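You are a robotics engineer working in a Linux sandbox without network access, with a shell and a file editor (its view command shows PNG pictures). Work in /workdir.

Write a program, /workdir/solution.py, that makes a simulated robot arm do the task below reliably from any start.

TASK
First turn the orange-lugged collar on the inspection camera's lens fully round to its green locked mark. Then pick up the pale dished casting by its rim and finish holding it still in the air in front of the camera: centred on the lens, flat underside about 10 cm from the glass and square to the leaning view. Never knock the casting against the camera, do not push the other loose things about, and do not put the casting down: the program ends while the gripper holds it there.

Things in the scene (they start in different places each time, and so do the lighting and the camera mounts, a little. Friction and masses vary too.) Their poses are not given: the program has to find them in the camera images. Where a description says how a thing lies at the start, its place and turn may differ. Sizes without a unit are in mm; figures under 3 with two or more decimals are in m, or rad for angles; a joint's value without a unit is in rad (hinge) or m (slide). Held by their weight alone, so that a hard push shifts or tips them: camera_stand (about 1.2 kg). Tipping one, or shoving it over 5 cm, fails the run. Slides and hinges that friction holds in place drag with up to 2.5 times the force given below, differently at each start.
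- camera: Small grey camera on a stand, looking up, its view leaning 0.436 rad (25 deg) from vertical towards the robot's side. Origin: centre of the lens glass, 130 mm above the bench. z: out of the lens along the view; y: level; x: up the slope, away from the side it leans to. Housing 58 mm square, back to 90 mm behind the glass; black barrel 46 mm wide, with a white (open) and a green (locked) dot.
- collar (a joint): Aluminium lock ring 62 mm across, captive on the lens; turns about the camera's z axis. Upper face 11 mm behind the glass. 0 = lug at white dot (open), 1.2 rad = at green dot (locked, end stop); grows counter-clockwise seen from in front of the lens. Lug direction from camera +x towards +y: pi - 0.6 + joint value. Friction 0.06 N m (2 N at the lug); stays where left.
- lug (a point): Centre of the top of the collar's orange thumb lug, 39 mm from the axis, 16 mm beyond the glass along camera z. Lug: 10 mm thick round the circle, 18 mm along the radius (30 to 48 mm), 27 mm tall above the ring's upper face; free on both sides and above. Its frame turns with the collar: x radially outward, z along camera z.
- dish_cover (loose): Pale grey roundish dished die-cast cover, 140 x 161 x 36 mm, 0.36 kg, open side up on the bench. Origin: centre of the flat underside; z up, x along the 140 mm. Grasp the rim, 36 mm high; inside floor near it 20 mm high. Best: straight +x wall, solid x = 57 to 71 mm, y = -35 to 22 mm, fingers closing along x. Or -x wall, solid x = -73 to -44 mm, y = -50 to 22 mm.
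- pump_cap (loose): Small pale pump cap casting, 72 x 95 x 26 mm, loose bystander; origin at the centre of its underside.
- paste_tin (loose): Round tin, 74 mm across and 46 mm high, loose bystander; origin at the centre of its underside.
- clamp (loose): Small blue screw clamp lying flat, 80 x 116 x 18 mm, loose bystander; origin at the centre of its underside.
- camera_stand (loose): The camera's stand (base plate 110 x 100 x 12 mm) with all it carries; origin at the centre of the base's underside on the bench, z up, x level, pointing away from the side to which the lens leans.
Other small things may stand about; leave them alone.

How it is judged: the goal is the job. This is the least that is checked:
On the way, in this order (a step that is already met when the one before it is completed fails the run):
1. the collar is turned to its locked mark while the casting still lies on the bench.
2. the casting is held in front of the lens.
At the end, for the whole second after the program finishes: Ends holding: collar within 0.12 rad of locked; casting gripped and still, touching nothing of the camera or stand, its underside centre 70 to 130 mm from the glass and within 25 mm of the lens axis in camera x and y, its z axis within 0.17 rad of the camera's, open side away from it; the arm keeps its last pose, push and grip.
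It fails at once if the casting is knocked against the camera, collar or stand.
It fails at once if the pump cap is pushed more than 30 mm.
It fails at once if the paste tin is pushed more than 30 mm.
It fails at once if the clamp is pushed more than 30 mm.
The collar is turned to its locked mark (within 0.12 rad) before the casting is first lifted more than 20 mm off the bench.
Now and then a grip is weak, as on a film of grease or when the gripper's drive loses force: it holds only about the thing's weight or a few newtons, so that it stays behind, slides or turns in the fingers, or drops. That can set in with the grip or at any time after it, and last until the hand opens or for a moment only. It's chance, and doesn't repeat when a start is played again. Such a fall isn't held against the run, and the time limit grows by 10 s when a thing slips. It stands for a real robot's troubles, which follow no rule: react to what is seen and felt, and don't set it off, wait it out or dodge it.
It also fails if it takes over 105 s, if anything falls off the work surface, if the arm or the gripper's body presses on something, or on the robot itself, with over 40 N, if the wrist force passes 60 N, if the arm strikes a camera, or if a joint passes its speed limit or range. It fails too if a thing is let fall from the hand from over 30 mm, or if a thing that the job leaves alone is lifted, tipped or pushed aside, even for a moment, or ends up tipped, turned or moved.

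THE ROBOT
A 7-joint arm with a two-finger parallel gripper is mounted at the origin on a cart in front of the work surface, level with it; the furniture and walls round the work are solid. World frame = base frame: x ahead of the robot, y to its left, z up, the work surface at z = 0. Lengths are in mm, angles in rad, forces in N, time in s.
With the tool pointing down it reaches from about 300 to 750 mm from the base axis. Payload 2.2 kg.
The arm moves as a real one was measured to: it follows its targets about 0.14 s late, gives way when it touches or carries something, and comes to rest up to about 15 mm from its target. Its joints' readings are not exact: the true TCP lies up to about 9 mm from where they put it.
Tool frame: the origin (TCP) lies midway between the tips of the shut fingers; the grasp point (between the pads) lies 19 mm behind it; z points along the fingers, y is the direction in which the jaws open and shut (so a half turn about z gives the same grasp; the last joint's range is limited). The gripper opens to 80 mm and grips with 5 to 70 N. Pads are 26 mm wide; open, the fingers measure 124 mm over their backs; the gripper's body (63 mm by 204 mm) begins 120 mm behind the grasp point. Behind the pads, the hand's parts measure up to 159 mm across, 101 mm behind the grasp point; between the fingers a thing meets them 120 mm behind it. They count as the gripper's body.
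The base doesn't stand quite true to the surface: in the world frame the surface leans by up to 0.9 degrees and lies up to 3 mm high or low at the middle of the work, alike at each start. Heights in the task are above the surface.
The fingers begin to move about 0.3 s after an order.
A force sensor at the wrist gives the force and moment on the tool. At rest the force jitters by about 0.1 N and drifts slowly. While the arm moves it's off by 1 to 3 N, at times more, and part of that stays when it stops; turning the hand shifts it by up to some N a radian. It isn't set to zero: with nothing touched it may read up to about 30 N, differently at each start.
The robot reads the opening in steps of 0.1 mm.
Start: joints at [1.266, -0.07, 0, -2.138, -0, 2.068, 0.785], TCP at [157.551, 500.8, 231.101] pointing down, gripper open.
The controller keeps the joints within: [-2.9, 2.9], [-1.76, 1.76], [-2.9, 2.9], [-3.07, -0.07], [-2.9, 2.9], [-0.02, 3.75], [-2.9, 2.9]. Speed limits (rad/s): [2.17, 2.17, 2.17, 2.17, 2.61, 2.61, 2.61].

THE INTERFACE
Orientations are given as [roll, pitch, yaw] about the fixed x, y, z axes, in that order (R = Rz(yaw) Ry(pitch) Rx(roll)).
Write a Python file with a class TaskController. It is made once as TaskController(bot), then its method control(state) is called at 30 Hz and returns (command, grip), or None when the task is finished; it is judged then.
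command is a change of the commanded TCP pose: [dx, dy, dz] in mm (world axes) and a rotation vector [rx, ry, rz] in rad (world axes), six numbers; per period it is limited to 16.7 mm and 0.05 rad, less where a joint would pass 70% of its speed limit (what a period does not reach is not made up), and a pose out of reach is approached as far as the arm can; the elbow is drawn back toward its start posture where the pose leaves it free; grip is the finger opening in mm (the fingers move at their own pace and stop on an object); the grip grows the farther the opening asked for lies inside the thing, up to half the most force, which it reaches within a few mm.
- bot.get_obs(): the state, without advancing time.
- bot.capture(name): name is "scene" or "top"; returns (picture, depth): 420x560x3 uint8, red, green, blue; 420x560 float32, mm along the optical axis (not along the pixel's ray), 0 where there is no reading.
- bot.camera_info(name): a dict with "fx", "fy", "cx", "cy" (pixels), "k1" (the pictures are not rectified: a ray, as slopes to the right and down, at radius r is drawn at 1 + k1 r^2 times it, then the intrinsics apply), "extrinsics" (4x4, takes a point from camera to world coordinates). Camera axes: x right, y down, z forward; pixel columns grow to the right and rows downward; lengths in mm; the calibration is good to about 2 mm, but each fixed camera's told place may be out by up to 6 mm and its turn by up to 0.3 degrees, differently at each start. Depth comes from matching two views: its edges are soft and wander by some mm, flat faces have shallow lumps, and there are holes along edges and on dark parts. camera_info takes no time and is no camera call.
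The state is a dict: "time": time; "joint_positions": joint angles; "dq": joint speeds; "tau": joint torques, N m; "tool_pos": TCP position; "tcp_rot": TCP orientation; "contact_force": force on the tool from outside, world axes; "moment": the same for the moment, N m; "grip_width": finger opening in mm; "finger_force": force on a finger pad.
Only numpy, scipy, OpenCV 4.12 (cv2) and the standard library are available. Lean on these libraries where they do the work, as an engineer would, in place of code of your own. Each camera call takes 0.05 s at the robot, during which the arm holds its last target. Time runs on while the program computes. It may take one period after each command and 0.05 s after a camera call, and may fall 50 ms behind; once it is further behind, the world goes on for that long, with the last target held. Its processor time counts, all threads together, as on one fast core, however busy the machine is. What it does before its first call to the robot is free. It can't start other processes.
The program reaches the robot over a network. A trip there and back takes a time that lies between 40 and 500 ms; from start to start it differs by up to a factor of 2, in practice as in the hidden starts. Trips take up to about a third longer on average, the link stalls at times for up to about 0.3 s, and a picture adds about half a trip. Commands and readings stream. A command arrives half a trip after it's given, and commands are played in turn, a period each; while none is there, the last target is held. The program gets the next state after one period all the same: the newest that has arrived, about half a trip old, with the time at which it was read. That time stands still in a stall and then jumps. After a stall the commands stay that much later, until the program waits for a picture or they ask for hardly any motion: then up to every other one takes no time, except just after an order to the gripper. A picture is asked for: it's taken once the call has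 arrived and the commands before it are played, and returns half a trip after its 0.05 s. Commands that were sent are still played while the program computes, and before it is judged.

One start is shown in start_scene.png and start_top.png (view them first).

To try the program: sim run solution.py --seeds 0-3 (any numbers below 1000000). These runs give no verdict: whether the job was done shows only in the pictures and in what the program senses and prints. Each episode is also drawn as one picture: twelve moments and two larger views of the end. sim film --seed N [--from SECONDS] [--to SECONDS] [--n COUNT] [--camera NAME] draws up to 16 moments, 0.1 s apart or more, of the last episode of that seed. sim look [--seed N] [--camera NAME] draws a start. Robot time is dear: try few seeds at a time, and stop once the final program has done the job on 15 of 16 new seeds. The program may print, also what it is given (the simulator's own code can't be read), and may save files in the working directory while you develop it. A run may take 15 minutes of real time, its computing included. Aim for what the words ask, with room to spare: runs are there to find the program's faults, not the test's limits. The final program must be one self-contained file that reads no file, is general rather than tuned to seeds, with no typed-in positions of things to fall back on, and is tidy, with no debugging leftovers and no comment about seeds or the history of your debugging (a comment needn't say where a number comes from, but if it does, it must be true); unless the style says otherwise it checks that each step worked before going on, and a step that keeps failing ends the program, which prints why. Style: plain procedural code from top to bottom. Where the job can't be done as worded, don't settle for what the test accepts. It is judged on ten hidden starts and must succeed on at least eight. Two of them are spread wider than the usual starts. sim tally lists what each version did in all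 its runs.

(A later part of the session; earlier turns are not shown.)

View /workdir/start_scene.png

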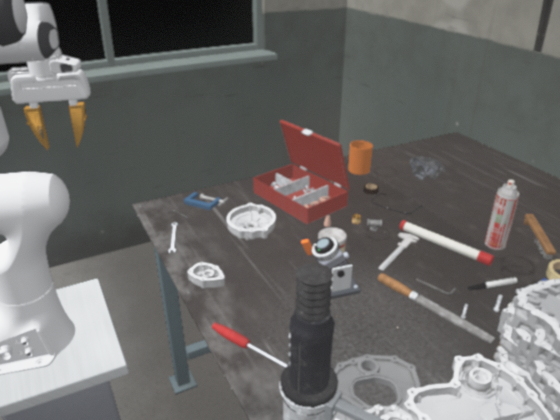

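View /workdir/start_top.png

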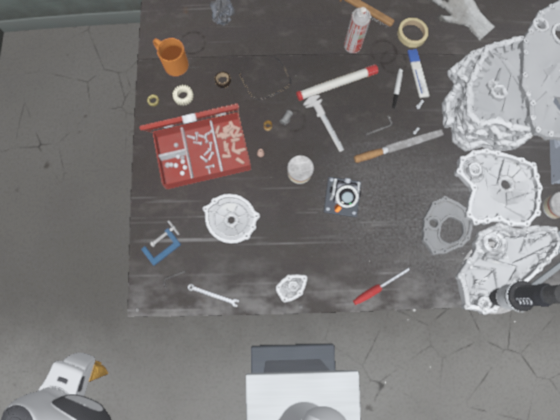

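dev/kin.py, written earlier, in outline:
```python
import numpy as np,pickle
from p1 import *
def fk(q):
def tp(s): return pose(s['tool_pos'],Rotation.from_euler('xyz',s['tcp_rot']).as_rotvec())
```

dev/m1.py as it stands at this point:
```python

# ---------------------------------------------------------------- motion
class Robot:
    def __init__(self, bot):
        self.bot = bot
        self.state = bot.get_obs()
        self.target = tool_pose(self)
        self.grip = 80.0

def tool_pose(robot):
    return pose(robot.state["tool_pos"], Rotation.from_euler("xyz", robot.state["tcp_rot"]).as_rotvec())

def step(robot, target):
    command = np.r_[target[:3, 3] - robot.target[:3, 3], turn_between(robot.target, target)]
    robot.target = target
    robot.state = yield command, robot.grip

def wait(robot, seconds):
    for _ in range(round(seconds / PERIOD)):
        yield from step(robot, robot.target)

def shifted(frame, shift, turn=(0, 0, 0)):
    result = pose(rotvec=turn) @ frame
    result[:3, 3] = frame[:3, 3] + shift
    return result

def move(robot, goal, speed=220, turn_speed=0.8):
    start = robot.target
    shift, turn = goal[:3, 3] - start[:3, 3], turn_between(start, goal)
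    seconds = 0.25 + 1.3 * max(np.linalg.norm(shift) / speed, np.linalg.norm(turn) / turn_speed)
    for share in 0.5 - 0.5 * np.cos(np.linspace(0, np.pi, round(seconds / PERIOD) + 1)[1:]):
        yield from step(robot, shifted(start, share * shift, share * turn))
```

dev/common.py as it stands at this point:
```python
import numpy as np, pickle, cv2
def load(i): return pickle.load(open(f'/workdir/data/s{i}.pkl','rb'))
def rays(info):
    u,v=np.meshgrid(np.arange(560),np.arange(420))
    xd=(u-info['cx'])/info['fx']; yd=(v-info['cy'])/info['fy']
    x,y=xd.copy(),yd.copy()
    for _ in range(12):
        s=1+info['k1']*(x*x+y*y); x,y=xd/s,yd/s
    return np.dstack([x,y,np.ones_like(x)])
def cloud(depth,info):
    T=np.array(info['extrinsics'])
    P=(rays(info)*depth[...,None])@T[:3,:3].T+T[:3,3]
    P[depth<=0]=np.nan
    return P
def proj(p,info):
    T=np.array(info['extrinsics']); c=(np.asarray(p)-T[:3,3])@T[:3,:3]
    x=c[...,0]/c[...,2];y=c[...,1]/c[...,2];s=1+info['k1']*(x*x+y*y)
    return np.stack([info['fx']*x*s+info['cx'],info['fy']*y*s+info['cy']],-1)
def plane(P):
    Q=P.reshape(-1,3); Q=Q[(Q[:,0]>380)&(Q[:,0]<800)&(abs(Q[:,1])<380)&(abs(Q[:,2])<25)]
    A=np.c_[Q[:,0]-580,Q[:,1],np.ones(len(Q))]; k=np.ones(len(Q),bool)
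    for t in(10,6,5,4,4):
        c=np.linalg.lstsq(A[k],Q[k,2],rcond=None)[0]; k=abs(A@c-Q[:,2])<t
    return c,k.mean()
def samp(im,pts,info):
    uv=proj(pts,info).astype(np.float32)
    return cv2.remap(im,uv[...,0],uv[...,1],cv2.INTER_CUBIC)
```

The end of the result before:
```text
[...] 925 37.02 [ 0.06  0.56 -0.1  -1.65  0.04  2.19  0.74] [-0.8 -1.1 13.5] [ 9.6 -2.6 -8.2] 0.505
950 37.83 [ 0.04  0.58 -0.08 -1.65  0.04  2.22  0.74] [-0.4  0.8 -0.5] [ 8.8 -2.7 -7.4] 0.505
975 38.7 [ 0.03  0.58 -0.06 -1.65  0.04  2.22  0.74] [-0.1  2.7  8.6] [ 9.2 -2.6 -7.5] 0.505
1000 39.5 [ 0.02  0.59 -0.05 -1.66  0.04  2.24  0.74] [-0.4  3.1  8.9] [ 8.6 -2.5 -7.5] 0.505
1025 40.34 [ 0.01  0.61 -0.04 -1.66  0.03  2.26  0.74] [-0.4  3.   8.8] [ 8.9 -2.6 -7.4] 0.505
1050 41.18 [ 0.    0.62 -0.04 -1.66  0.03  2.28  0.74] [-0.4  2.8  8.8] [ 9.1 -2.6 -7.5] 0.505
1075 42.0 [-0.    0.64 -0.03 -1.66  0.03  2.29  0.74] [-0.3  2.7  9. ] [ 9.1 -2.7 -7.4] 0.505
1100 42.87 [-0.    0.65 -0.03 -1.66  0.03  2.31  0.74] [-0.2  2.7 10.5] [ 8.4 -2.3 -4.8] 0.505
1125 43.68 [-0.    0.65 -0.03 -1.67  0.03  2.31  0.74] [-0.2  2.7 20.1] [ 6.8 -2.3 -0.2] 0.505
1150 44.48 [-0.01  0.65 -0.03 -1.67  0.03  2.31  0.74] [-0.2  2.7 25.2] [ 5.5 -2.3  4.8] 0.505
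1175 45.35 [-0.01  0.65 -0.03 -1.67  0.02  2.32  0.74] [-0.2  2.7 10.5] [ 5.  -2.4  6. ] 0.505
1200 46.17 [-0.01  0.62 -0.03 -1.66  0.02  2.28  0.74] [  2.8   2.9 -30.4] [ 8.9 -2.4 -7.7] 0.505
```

```bash
cd /workdir/dev; cat > k2.py <<'E'
from kin import *
from m1 import shifted
import m1; m1.pose=pose
DOWN=pose(rotvec=(np.pi,0,0)); W=np.r_[0,1,1,1,1,1,1.]
def go(q,G,n=60,hold=30):
    S=fk(q)[0]; sh=G[:3,3]-S[:3,3]; tn=turn_between(S,G); mx=0; m6=0;m7=0
    for s in np.r_[np.linspace(0,1,n),np.ones(hold)]:
        q2=ikstep(q,shifted(S,s*sh,s*tn),.012,W); mx=max(mx,abs(q2-q).max()*30); q=q2; m6=max(m6,q[5])
    return q,mx,m6
for x,y,yaw in [(450,0,0),(450,-200,0.4),(450,-250,-.3),(450,250,-.4),(450,250,.3),(500,0,0.3),(500,-230,-.15),(510,200,-.35),(510,200,.35),(550,-120,.3),(580,-230,-.15),(600,-300,.5),(600,300,-.5),(700,0,0)]:
    L=lens_of(pose((x,y,0),(0,0,yaw))); G=lambda c,h:lug_of(L,c)@pose(rotvec=(0,0,np.pi))@DOWN@pose((0,0,h))
    q,a,b=go(Q0,G(.6,-50),100); print((x,y,yaw)); print('  look',q.round(2),round(a,1))
    q,a,b=go(q,G(0,17)); print('  open',q.round(2),round(a,1))
    q,a,b=go(q,G(1.2,17)); print('  lock',q.round(2),round(a,1))
    for sg in(1,-1):
        q,_,_=go(Q0,pose((560,-y*.8,250),(0,0,sg*1.57))@DOWN,100)
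        H=L@pose((-64,0,122),(0,0,sg*np.pi/2))@DOWN
        q,a,b=go(q,H,100); print('  hold',q.round(2),round(a,1))
E
python3 k2.py
cat > v6.py <<'E'
from common import *
from kin import tp,into
LOG,PICS,st,ca,b,c=pickle.load(open('../data/e1_594.pkl','rb'))
rows=[]
for n in('top','scene'):
  for ax in(0,1):
    r=[]
    for d in PICS:
        P=into(tp(d['state']),cloud(d[n][0][1],d[n+'_info']).reshape(-1,3)); C=d[n][0][0].reshape(-1,3)[:,::-1]
        k=(abs(P[:,0])<(60 if ax==0 else 25))&(abs(P[:,1])<120)&(P[:,2]>-260)&(P[:,2]<15)
        im=np.zeros((450,390,3),np.uint8); im[::30]=60; im[:,15::30]=60
        for p,cc in zip(P[k],C[k]): cv2.circle(im,(int(195+p[ax]*1.5),int(420+p[2]*1.5)),1,cc.tolist(),-1)
        r.append(im)
    rows.append(np.hstack(r))
cv2.imwrite('../pics/a.png',np.vstack(rows))
E
python3 v6.py
```

View /workdir/pics/a.png

```text
(450, 0, 0)
  look [ 0.12 -0.79 -0.2  -3.07 -0.3   2.72  0.98] 0.6
  open [-0.03 -0.41  0.13 -3.04  0.1   3.06  1.39] 0.2
  lock [ 0.08 -0.41 -0.24 -3.03 -0.3   3.06  0.31] 0.6
  hold [ 0.3  -1.21 -0.41 -3.07 -0.56  2.32 -0.42] 0.6
  hold [-0.16 -1.18  0.23 -3.07  0.32  2.38  2.15] 0.7
(450, -200, 0.4)
  look [ 0.28 -0.65 -1.04 -2.7  -0.28  2.53 -0.12] 0.8
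  open [ 0.34 -0.38 -0.97 -2.77  0.17  2.78  0.2 ] 0.3
  lock [ 0.67 -0.51 -1.4  -2.64 -0.26  2.73 -0.74] 0.6
  hold [ 0.23 -0.93 -1.05 -2.67 -0.52  2.27 -1.56] 0.6
  hold [-0.25 -0.58 -0.58 -2.69  0.14  2.36  1.09] 0.6
(450, -250, -0.3)
  look [-0.14 -0.54 -0.54 -2.88 -0.35  2.8   0.72] 0.8
  open [-0.17 -0.22 -0.33 -2.84  0.17  3.06  1.02] 0.3
  lock [ 0.11 -0.24 -0.77 -2.81 -0.08  3.04 -0.12] 0.6
  hold [-0.09 -0.89 -0.65 -2.92 -0.61  2.51 -0.7 ] 0.6
  hold [-0.48 -0.77 -0.18 -2.95  0.03  2.6   2.  ] 0.6
(450, 250, -0.4)
  look [ 0.58 -0.25  0.21 -2.57 -0.55  2.42  2.37] 0.5
  open [ 0.28 -0.03  0.44 -2.49 -0.71  2.54  2.9 ] 0.4
  lock [ 0.37 -0.14  0.29 -2.63 -0.7   2.6   1.84] 0.5
  hold [ 0.58 -0.37  0.33 -2.56 -0.4   2.29  0.76] 0.7
  hold [-0.49 -1.32  1.24 -2.5   0.94  1.96  2.9 ] 1.1
(450, 250, 0.3)
  look [ 0.51 -0.48  0.05 -2.88 -0.26  2.81  1.28] 0.4
  open [ 0.03 -0.22  0.58 -2.81 -0.16  3.04  1.86] 0.4
  lock [ 0.29 -0.21  0.17 -2.84 -0.35  3.05  0.68] 0.6
  hold [ 0.67 -0.76 -0.07 -2.94 -0.34  2.58 -0.22] 0.6
  hold [ 0.22 -0.83  0.51 -2.94  0.41  2.56  2.4 ] 0.6
(500, 0, 0.3)
  look [ 0.31 -0.58 -0.52 -2.91 -0.21  2.78  0.49] 0.6
  open [ 0.39 -0.28 -0.4  -2.88  0.24  3.04  0.83] 0.3
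  lock [ 0.65 -0.3  -0.85 -2.83 -0.11  3.01 -0.23] 0.6
  hold [ 0.32 -0.91 -0.62 -2.94 -0.47  2.5  -0.94] 0.4
  hold [-0.11 -0.8  -0.07 -2.96  0.25  2.54  1.7 ] 0.4
(500, -230, -0.15)
  look [ 0.07 -0.42 -0.66 -2.76 -0.22  2.82  0.53] 0.8
  open [ 0.12 -0.13 -0.52 -2.72  0.37  3.02  0.76] 0.4
  lock [ 0.35 -0.12 -0.85 -2.66  0.41  2.98 -0.57] 0.7
  hold [ 0.07 -0.74 -0.73 -2.82 -0.54  2.58 -0.84] 0.5
  hold [-0.35 -0.61 -0.24 -2.84  0.08  2.65  1.87] 0.5
(510, 200, -0.35)
  look [ 0.45 -0.23  0.14 -2.57 -0.58  2.53  2.17] 0.5
  open [ 0.37  0.01  0.16 -2.47 -0.76  2.65  2.9 ] 0.4
  lock [ 0.36 -0.08  0.09 -2.59 -0.77  2.7   1.67] 0.6
  hold [ 0.52 -0.38  0.18 -2.6  -0.46  2.4   0.57] 0.6
  hold [-0.48 -0.91  1.17 -2.58  0.66  2.32  2.9 ] 1.1
(510, 200, 0.35)
  look [ 0.5  -0.38 -0.16 -2.81 -0.21  2.86  0.97] 0.4
  open [ 0.22 -0.11  0.2  -2.73 -0.1   3.06  1.55] 0.4
  lock [ 0.5  -0.11 -0.19 -2.74 -0.06  3.07  0.21] 0.7
  hold [ 0.61 -0.66 -0.27 -2.88 -0.36  2.65 -0.5 ] 0.5
  hold [ 0.13 -0.67  0.31 -2.88  0.35  2.65  2.15] 0.5
(550, -120, 0.3)
  look [ 0.49 -0.4  -0.9  -2.66 -0.07  2.74  0.12] 0.7
  open [ 0.6  -0.11 -0.84 -2.62  0.58  2.88  0.29] 0.5
  lock [ 0.36 -0.01 -0.67 -2.51  0.75  2.78 -1.1 ] 0.7
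  hold [ 0.39 -0.67 -0.89 -2.69 -0.37  2.54 -1.27] 0.4
  hold [-0.12 -0.47 -0.34 -2.7   0.26  2.56  1.42] 0.5
(580, -230, -0.15)
  look [ 0.29 -0.18 -0.74 -2.55  0.04  2.84  0.44] 1.1
  open [ 0.08  0.08 -0.4  -2.47  0.55  2.95  0.7 ] 0.3
  lock [-0.37  0.1  -0.04 -2.43  0.54  2.92 -0.58] 0.7
  hold [ 0.24 -0.45 -0.75 -2.64 -0.35  2.69 -0.87] 0.4
  hold [-0.22 -0.36 -0.25 -2.65  0.12  2.71  1.94] 0.4
(600, -300, 0.5)
  look [ 1.25 -0.65 -1.82 -2.04 -0.33  2.39 -0.18] 1.6
  open [ 1.38 -0.7  -1.93 -2.1  -0.43  2.53  0.52] 0.4
  lock [ 1.36 -1.04 -1.82 -1.91 -0.82  2.31 -0.5 ] 0.6
  hold [-0.17  0.14 -0.62 -2.03  0.62  2.17 -2.42] 0.9
  hold [-0.23  0.13 -0.57 -2.03  0.61  2.18  0.72] 0.8
(600, 300, -0.5)
  look [ 0.91  0.21 -0.24 -2.03 -0.5   2.34  2.3 ] 0.5
  open [ 1.09  0.42 -0.48 -1.95 -0.34  2.48  2.8 ] 0.3
  lock [ 0.99  0.3  -0.4  -2.1  -0.48  2.52  1.67] 0.6
  hold [ 0.68  0.11  0.1  -2.03 -0.54  2.21  0.8 ] 0.7
  hold [-1.09 -1.38  1.38 -1.98  1.09  1.84  2.9 ] 3.1
(700, 0, 0)
  look [ 0.38  0.07 -0.37 -2.32  0.07  2.82  0.74] 0.6
  open [ 0.34  0.28 -0.29 -2.22  0.2   2.92  1.28] 0.3
  lock [-0.12  0.26  0.08 -2.23 -0.01  2.93  0.15] 0.6
  hold [ 0.37 -0.14 -0.38 -2.44 -0.12  2.74 -0.7 ] 0.2
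  hold [-0.   -0.13  0.   -2.44  0.    2.75  2.36] 0.2
```

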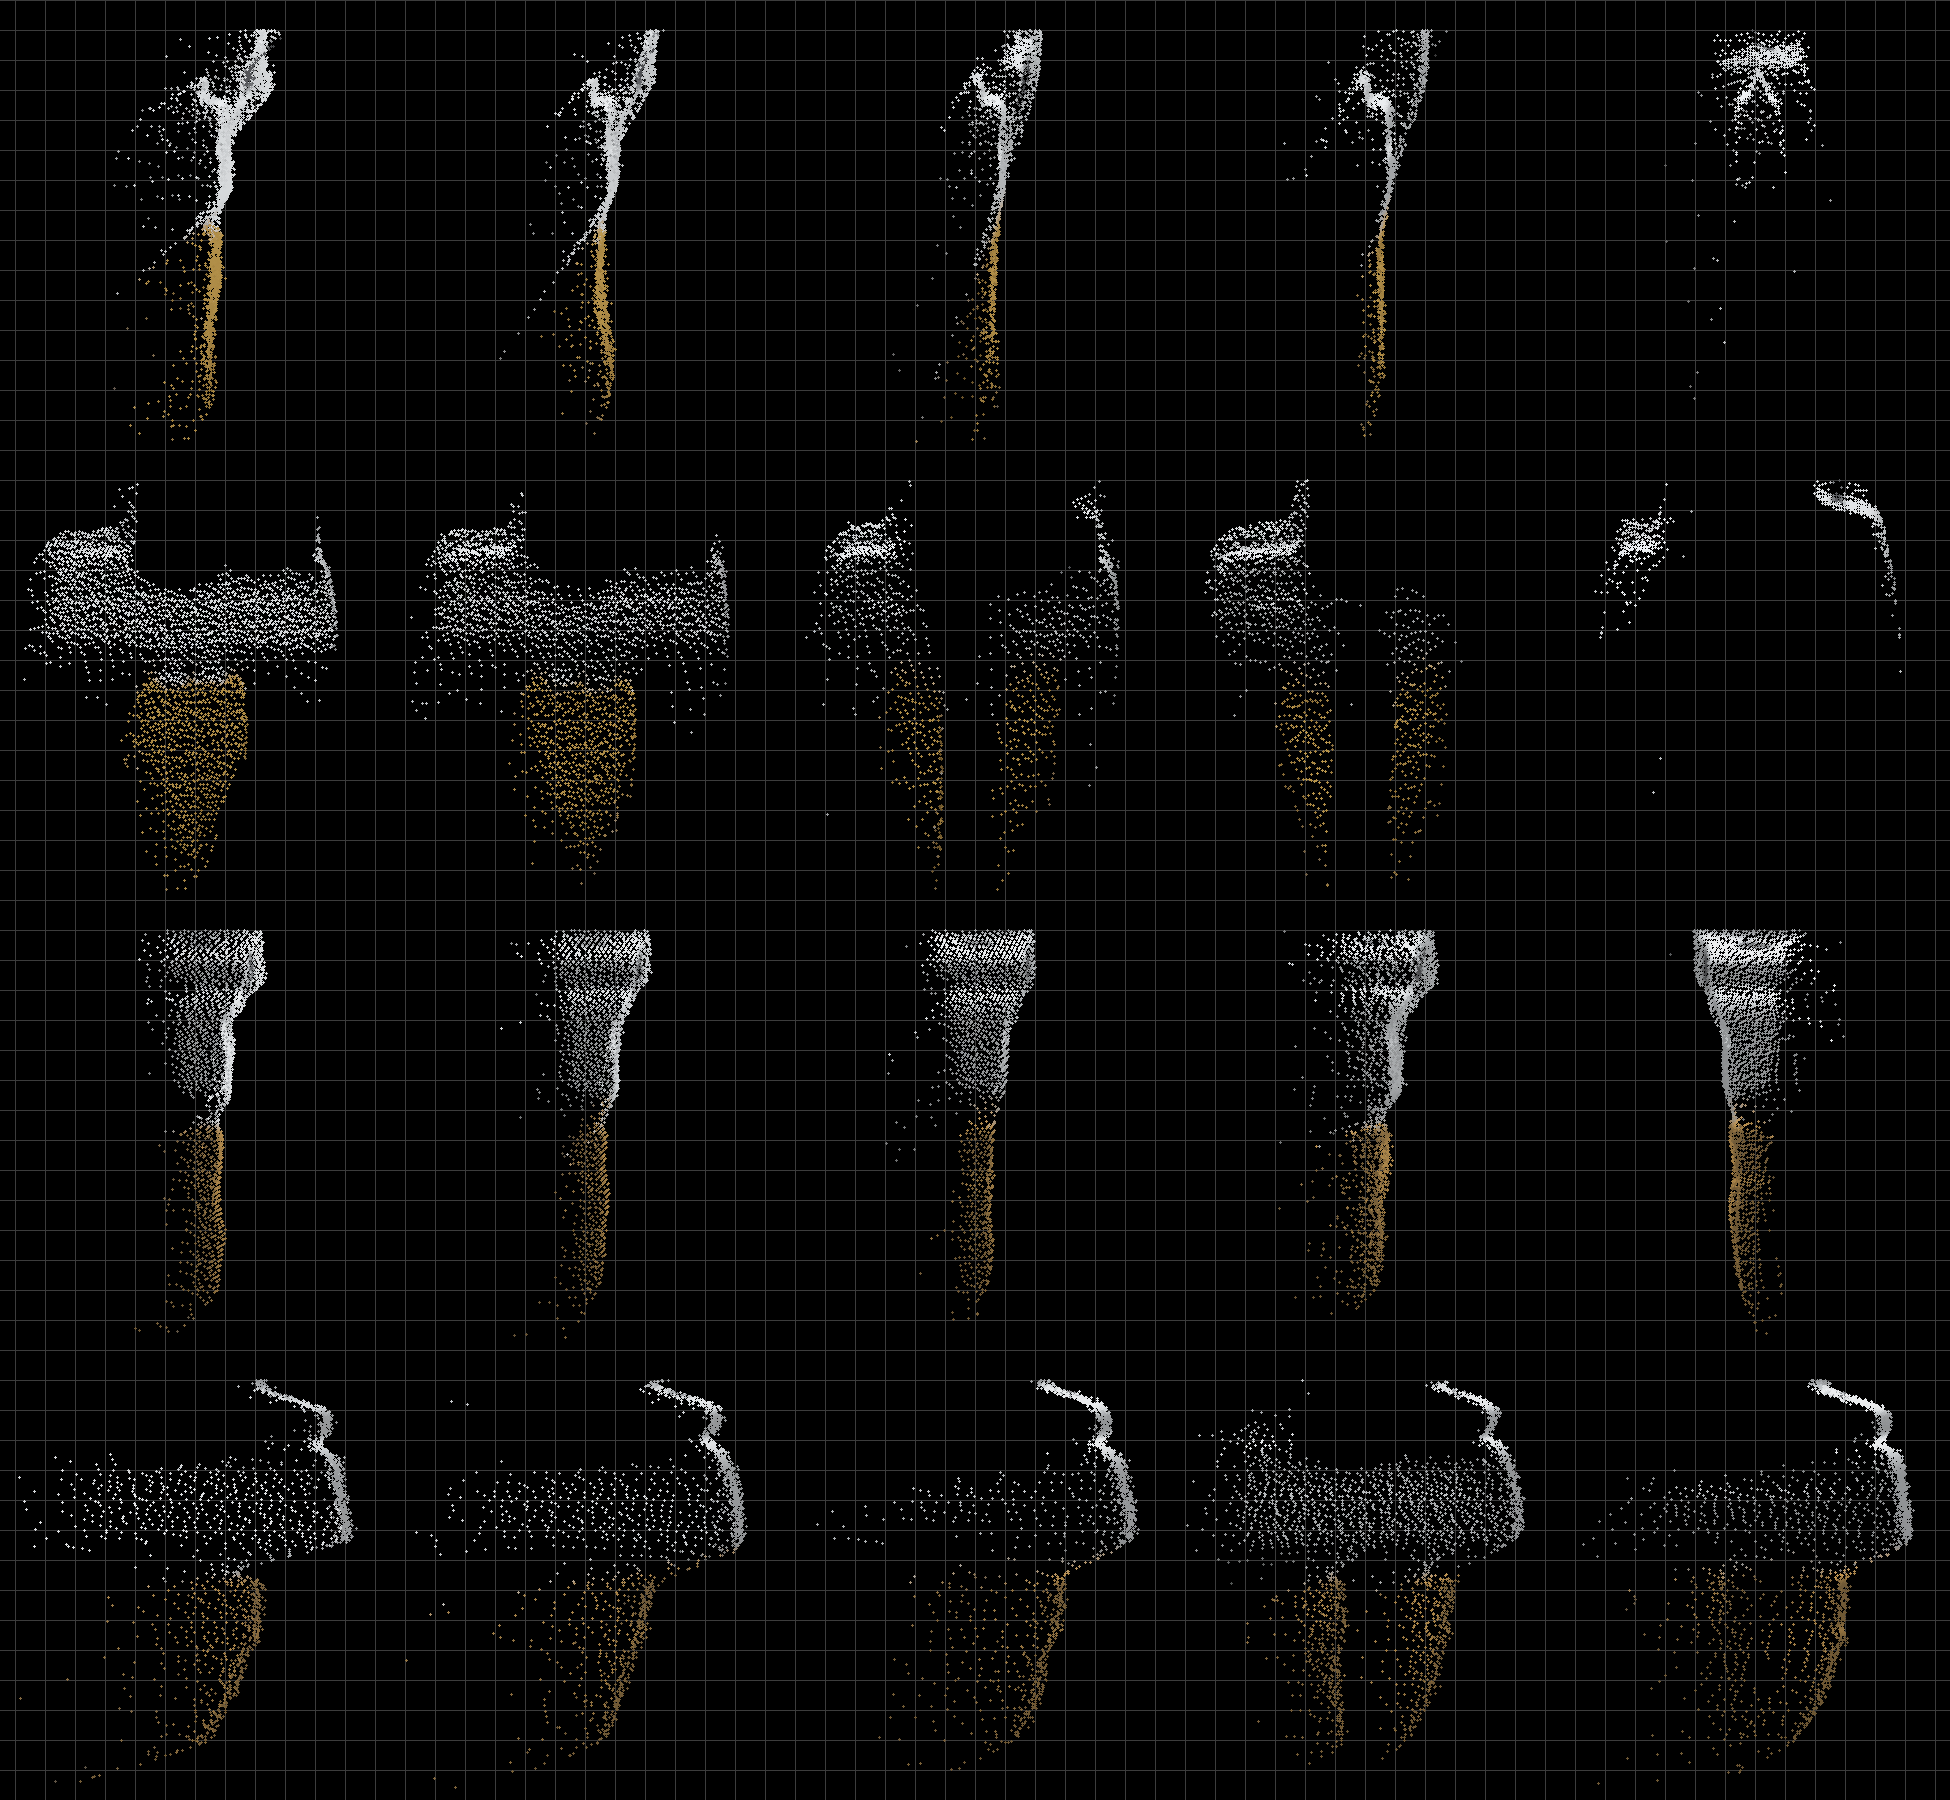

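```bash
cd /workdir/dev; cat > v7.py <<'E'
from common import load,pickle
from kin import *
LOG,PICS,st,ca,b,c=pickle.load(open('../data/e1_594.pkl','rb'))
class B:
    def __init__(s,d,k=0): s.d=d;s.k=k
    def capture(s,n): return s.d[n][s.k]
    def camera_info(s,n): return s.d[n+'_info']
r1=[];r2=[]
for d in PICS:
    v=look(B(d));T=tp(d['state']); P=into(T,v.points.reshape(-1,3)); r=np.hypot(P[:,0],P[:,1])
    print([ (int(k.sum()),round(np.median(P[k,2]),1)) for a in range(0,45,7) for k in[(r>a)&(r<a+7)&(P[:,2]<-350)] if k.any()])
    g=np.arange(-90,90,.5);Y,Z=np.meshgrid(g,g+60)
    im=np.dstack([sample(v,v.rgb[...,k],apply(T,np.dstack([0*Y+13,Y,-Z]))) for k in range(3)]); 
    y=np.clip((im[...,1]-im[...,2])-.8*(im[...,0]-im[...,1]),0,63)*4
    im=im[...,::-1].astype(np.uint8).copy(); im[::20,::4]=255;im[::4,::20]=255; r1.append(im); r2.append(np.dstack([y]*3).astype(np.uint8))
    print('   half widths',[(int(Z[i,0]),(y[i]>90).sum()/4) for i in range(52,320,16)])
cv2.imwrite('../pics/a.png',np.vstack([np.hstack(r1),np.hstack(r2)]))
Ps=[]
for i in range(8):
    v=look(B(load(i)));b=find_bench(v);c=find_casting(v,b);P=into(c,v.points.reshape(-1,3));Ps.append(P[np.hypot(P[:,0],P[:,1])<95])
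P=np.vstack(Ps);r=np.hypot(P[:,0],P[:,1])
print([(a+2,round(np.median(P[(r>a)&(r<a+4),2]),1)) for a in range(0,90,4)])
print([(a+2,round(np.median(P[(P[:,0]>a)&(P[:,0]<a+4)&(abs(P[:,1])<12),2]),1)) for a in range(-80,80,4)])
E
python3 v7.py | sed 's/np.float64//g'
```

View /workdir/pics/a.png

```text
[(14, (-389.1)), (31, (-389.5)), (44, (-390.1)), (71, (-391.4)), (117, (-389.4)), (190, (-384.4)), (361, (-370.3))]
   half widths [(-4, (0.0)), (4, (4.0)), (12, (8.5)), (20, (12.75)), (28, (16.5)), (36, (20.25)), (44, (23.75)), (52, (26.5)), (60, (29.0)), (68, (31.5)), (76, (33.25)), (84, (39.5)), (92, (39.0)), (100, (40.0)), (108, (39.5)), (116, (39.5)), (124, (19.75))]
[(24, (-389.8)), (78, (-390.4)), (118, (-389.7)), (135, (-390.5)), (175, (-387.9)), (347, (-380.6)), (335, (-369.4))]
   half widths [(-4, (0.0)), (4, (2.75)), (12, (7.75)), (20, (11.75)), (28, (15.5)), (36, (19.25)), (44, (23.0)), (52, (26.0)), (60, (28.25)), (68, (30.75)), (76, (33.25)), (84, (38.5)), (92, (38.0)), (100, (39.25)), (108, (40.5)), (116, (41.25)), (124, (22.25))]
[(39, (-390.2)), (132, (-390.3)), (212, (-390.7)), (264, (-390.0)), (285, (-387.4)), (346, (-381.9)), (439, (-369.4))]
   half widths [(-4, (0.0)), (4, (0.0)), (12, (2.25)), (20, (9.0)), (28, (14.75)), (36, (18.75)), (44, (22.5)), (52, (25.75)), (60, (28.25)), (68, (32.5)), (76, (36.0)), (84, (41.0)), (92, (39.5)), (100, (40.0)), (108, (43.25)), (116, (41.5)), (124, (28.25))]
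[(41, (-390.2)), (123, (-390.1)), (203, (-390.3)), (251, (-390.2)), (268, (-387.4)), (445, (-379.5)), (291, (-368.7))]
   half widths [(-4, (0.0)), (4, (0.0)), (12, (0.0)), (20, (5.5)), (28, (10.75)), (36, (15.0)), (44, (18.0)), (52, (20.75)), (60, (24.75)), (68, (27.0)), (76, (29.75)), (84, (32.75)), (92, (38.0)), (100, (37.5)), (108, (36.5)), (116, (37.0)), (124, (38.0))]
[(63, (-391.7)), (191, (-391.5)), (321, (-391.6)), (443, (-391.5)), (551, (-388.4)), (427, (-380.4)), (205, (-377.0))]
   half widths [(-4, (0.0)), (4, (0.0)), (12, (0.0)), (20, (0.0)), (28, (0.0)), (36, (0.0)), (44, (0.0)), (52, (0.0)), (60, (0.0)), (68, (0.0)), (76, (0.0)), (84, (0.0)), (92, (0.0)), (100, (0.0)), (108, (0.0)), (116, (0.0)), (124, (0.0))]
[(2, (0.6)), (6, (0.9)), (10, (4.3)), (14, (7.7)), (18, (10.5)), (22, (11.2)), (26, (12.0)), (30, (12.7)), (34, (13.8)), (38, (14.3)), (42, (15.4)), (46, (16.1)), (50, (16.5)), (54, (16.8)), (58, (18.4)), (62, (22.6)), (66, (27.1)), (70, (25.2)), (74, (14.1)), (78, (4.6)), (82, (1.4)), (86, (0.4)), (90, (-0.1))]
[(-78, (6.2)), (-74, (14.8)), (-70, (24.9)), (-66, (29.3)), (-62, (23.0)), (-58, (17.6)), (-54, (15.1)), (-50, (15.8)), (-46, (14.9)), (-42, (13.6)), (-38, (13.0)), (-34, (12.4)), (-30, (11.4)), (-26, (10.9)), (-22, (10.9)), (-18, (9.7)), (-14, (7.7)), (-10, (4.5)), (-6, (1.7)), (-2, (1.4)), (2, (2.9)), (6, (3.8)), (10, (7.1)), (14, (9.1)), (18, (11.6)), (22, (12.4)), (26, (13.3)), (30, (14.3)), (34, (14.5)), (38, (15.4)), (42, (16.5)), (46, (16.9)), (50, (17.3)), (54, (18.2)), (58, (22.6)), (62, (27.7)), (66, (23.8)), (70, (7.7)), (74, (0.8)), (78, (-0.2))]
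```

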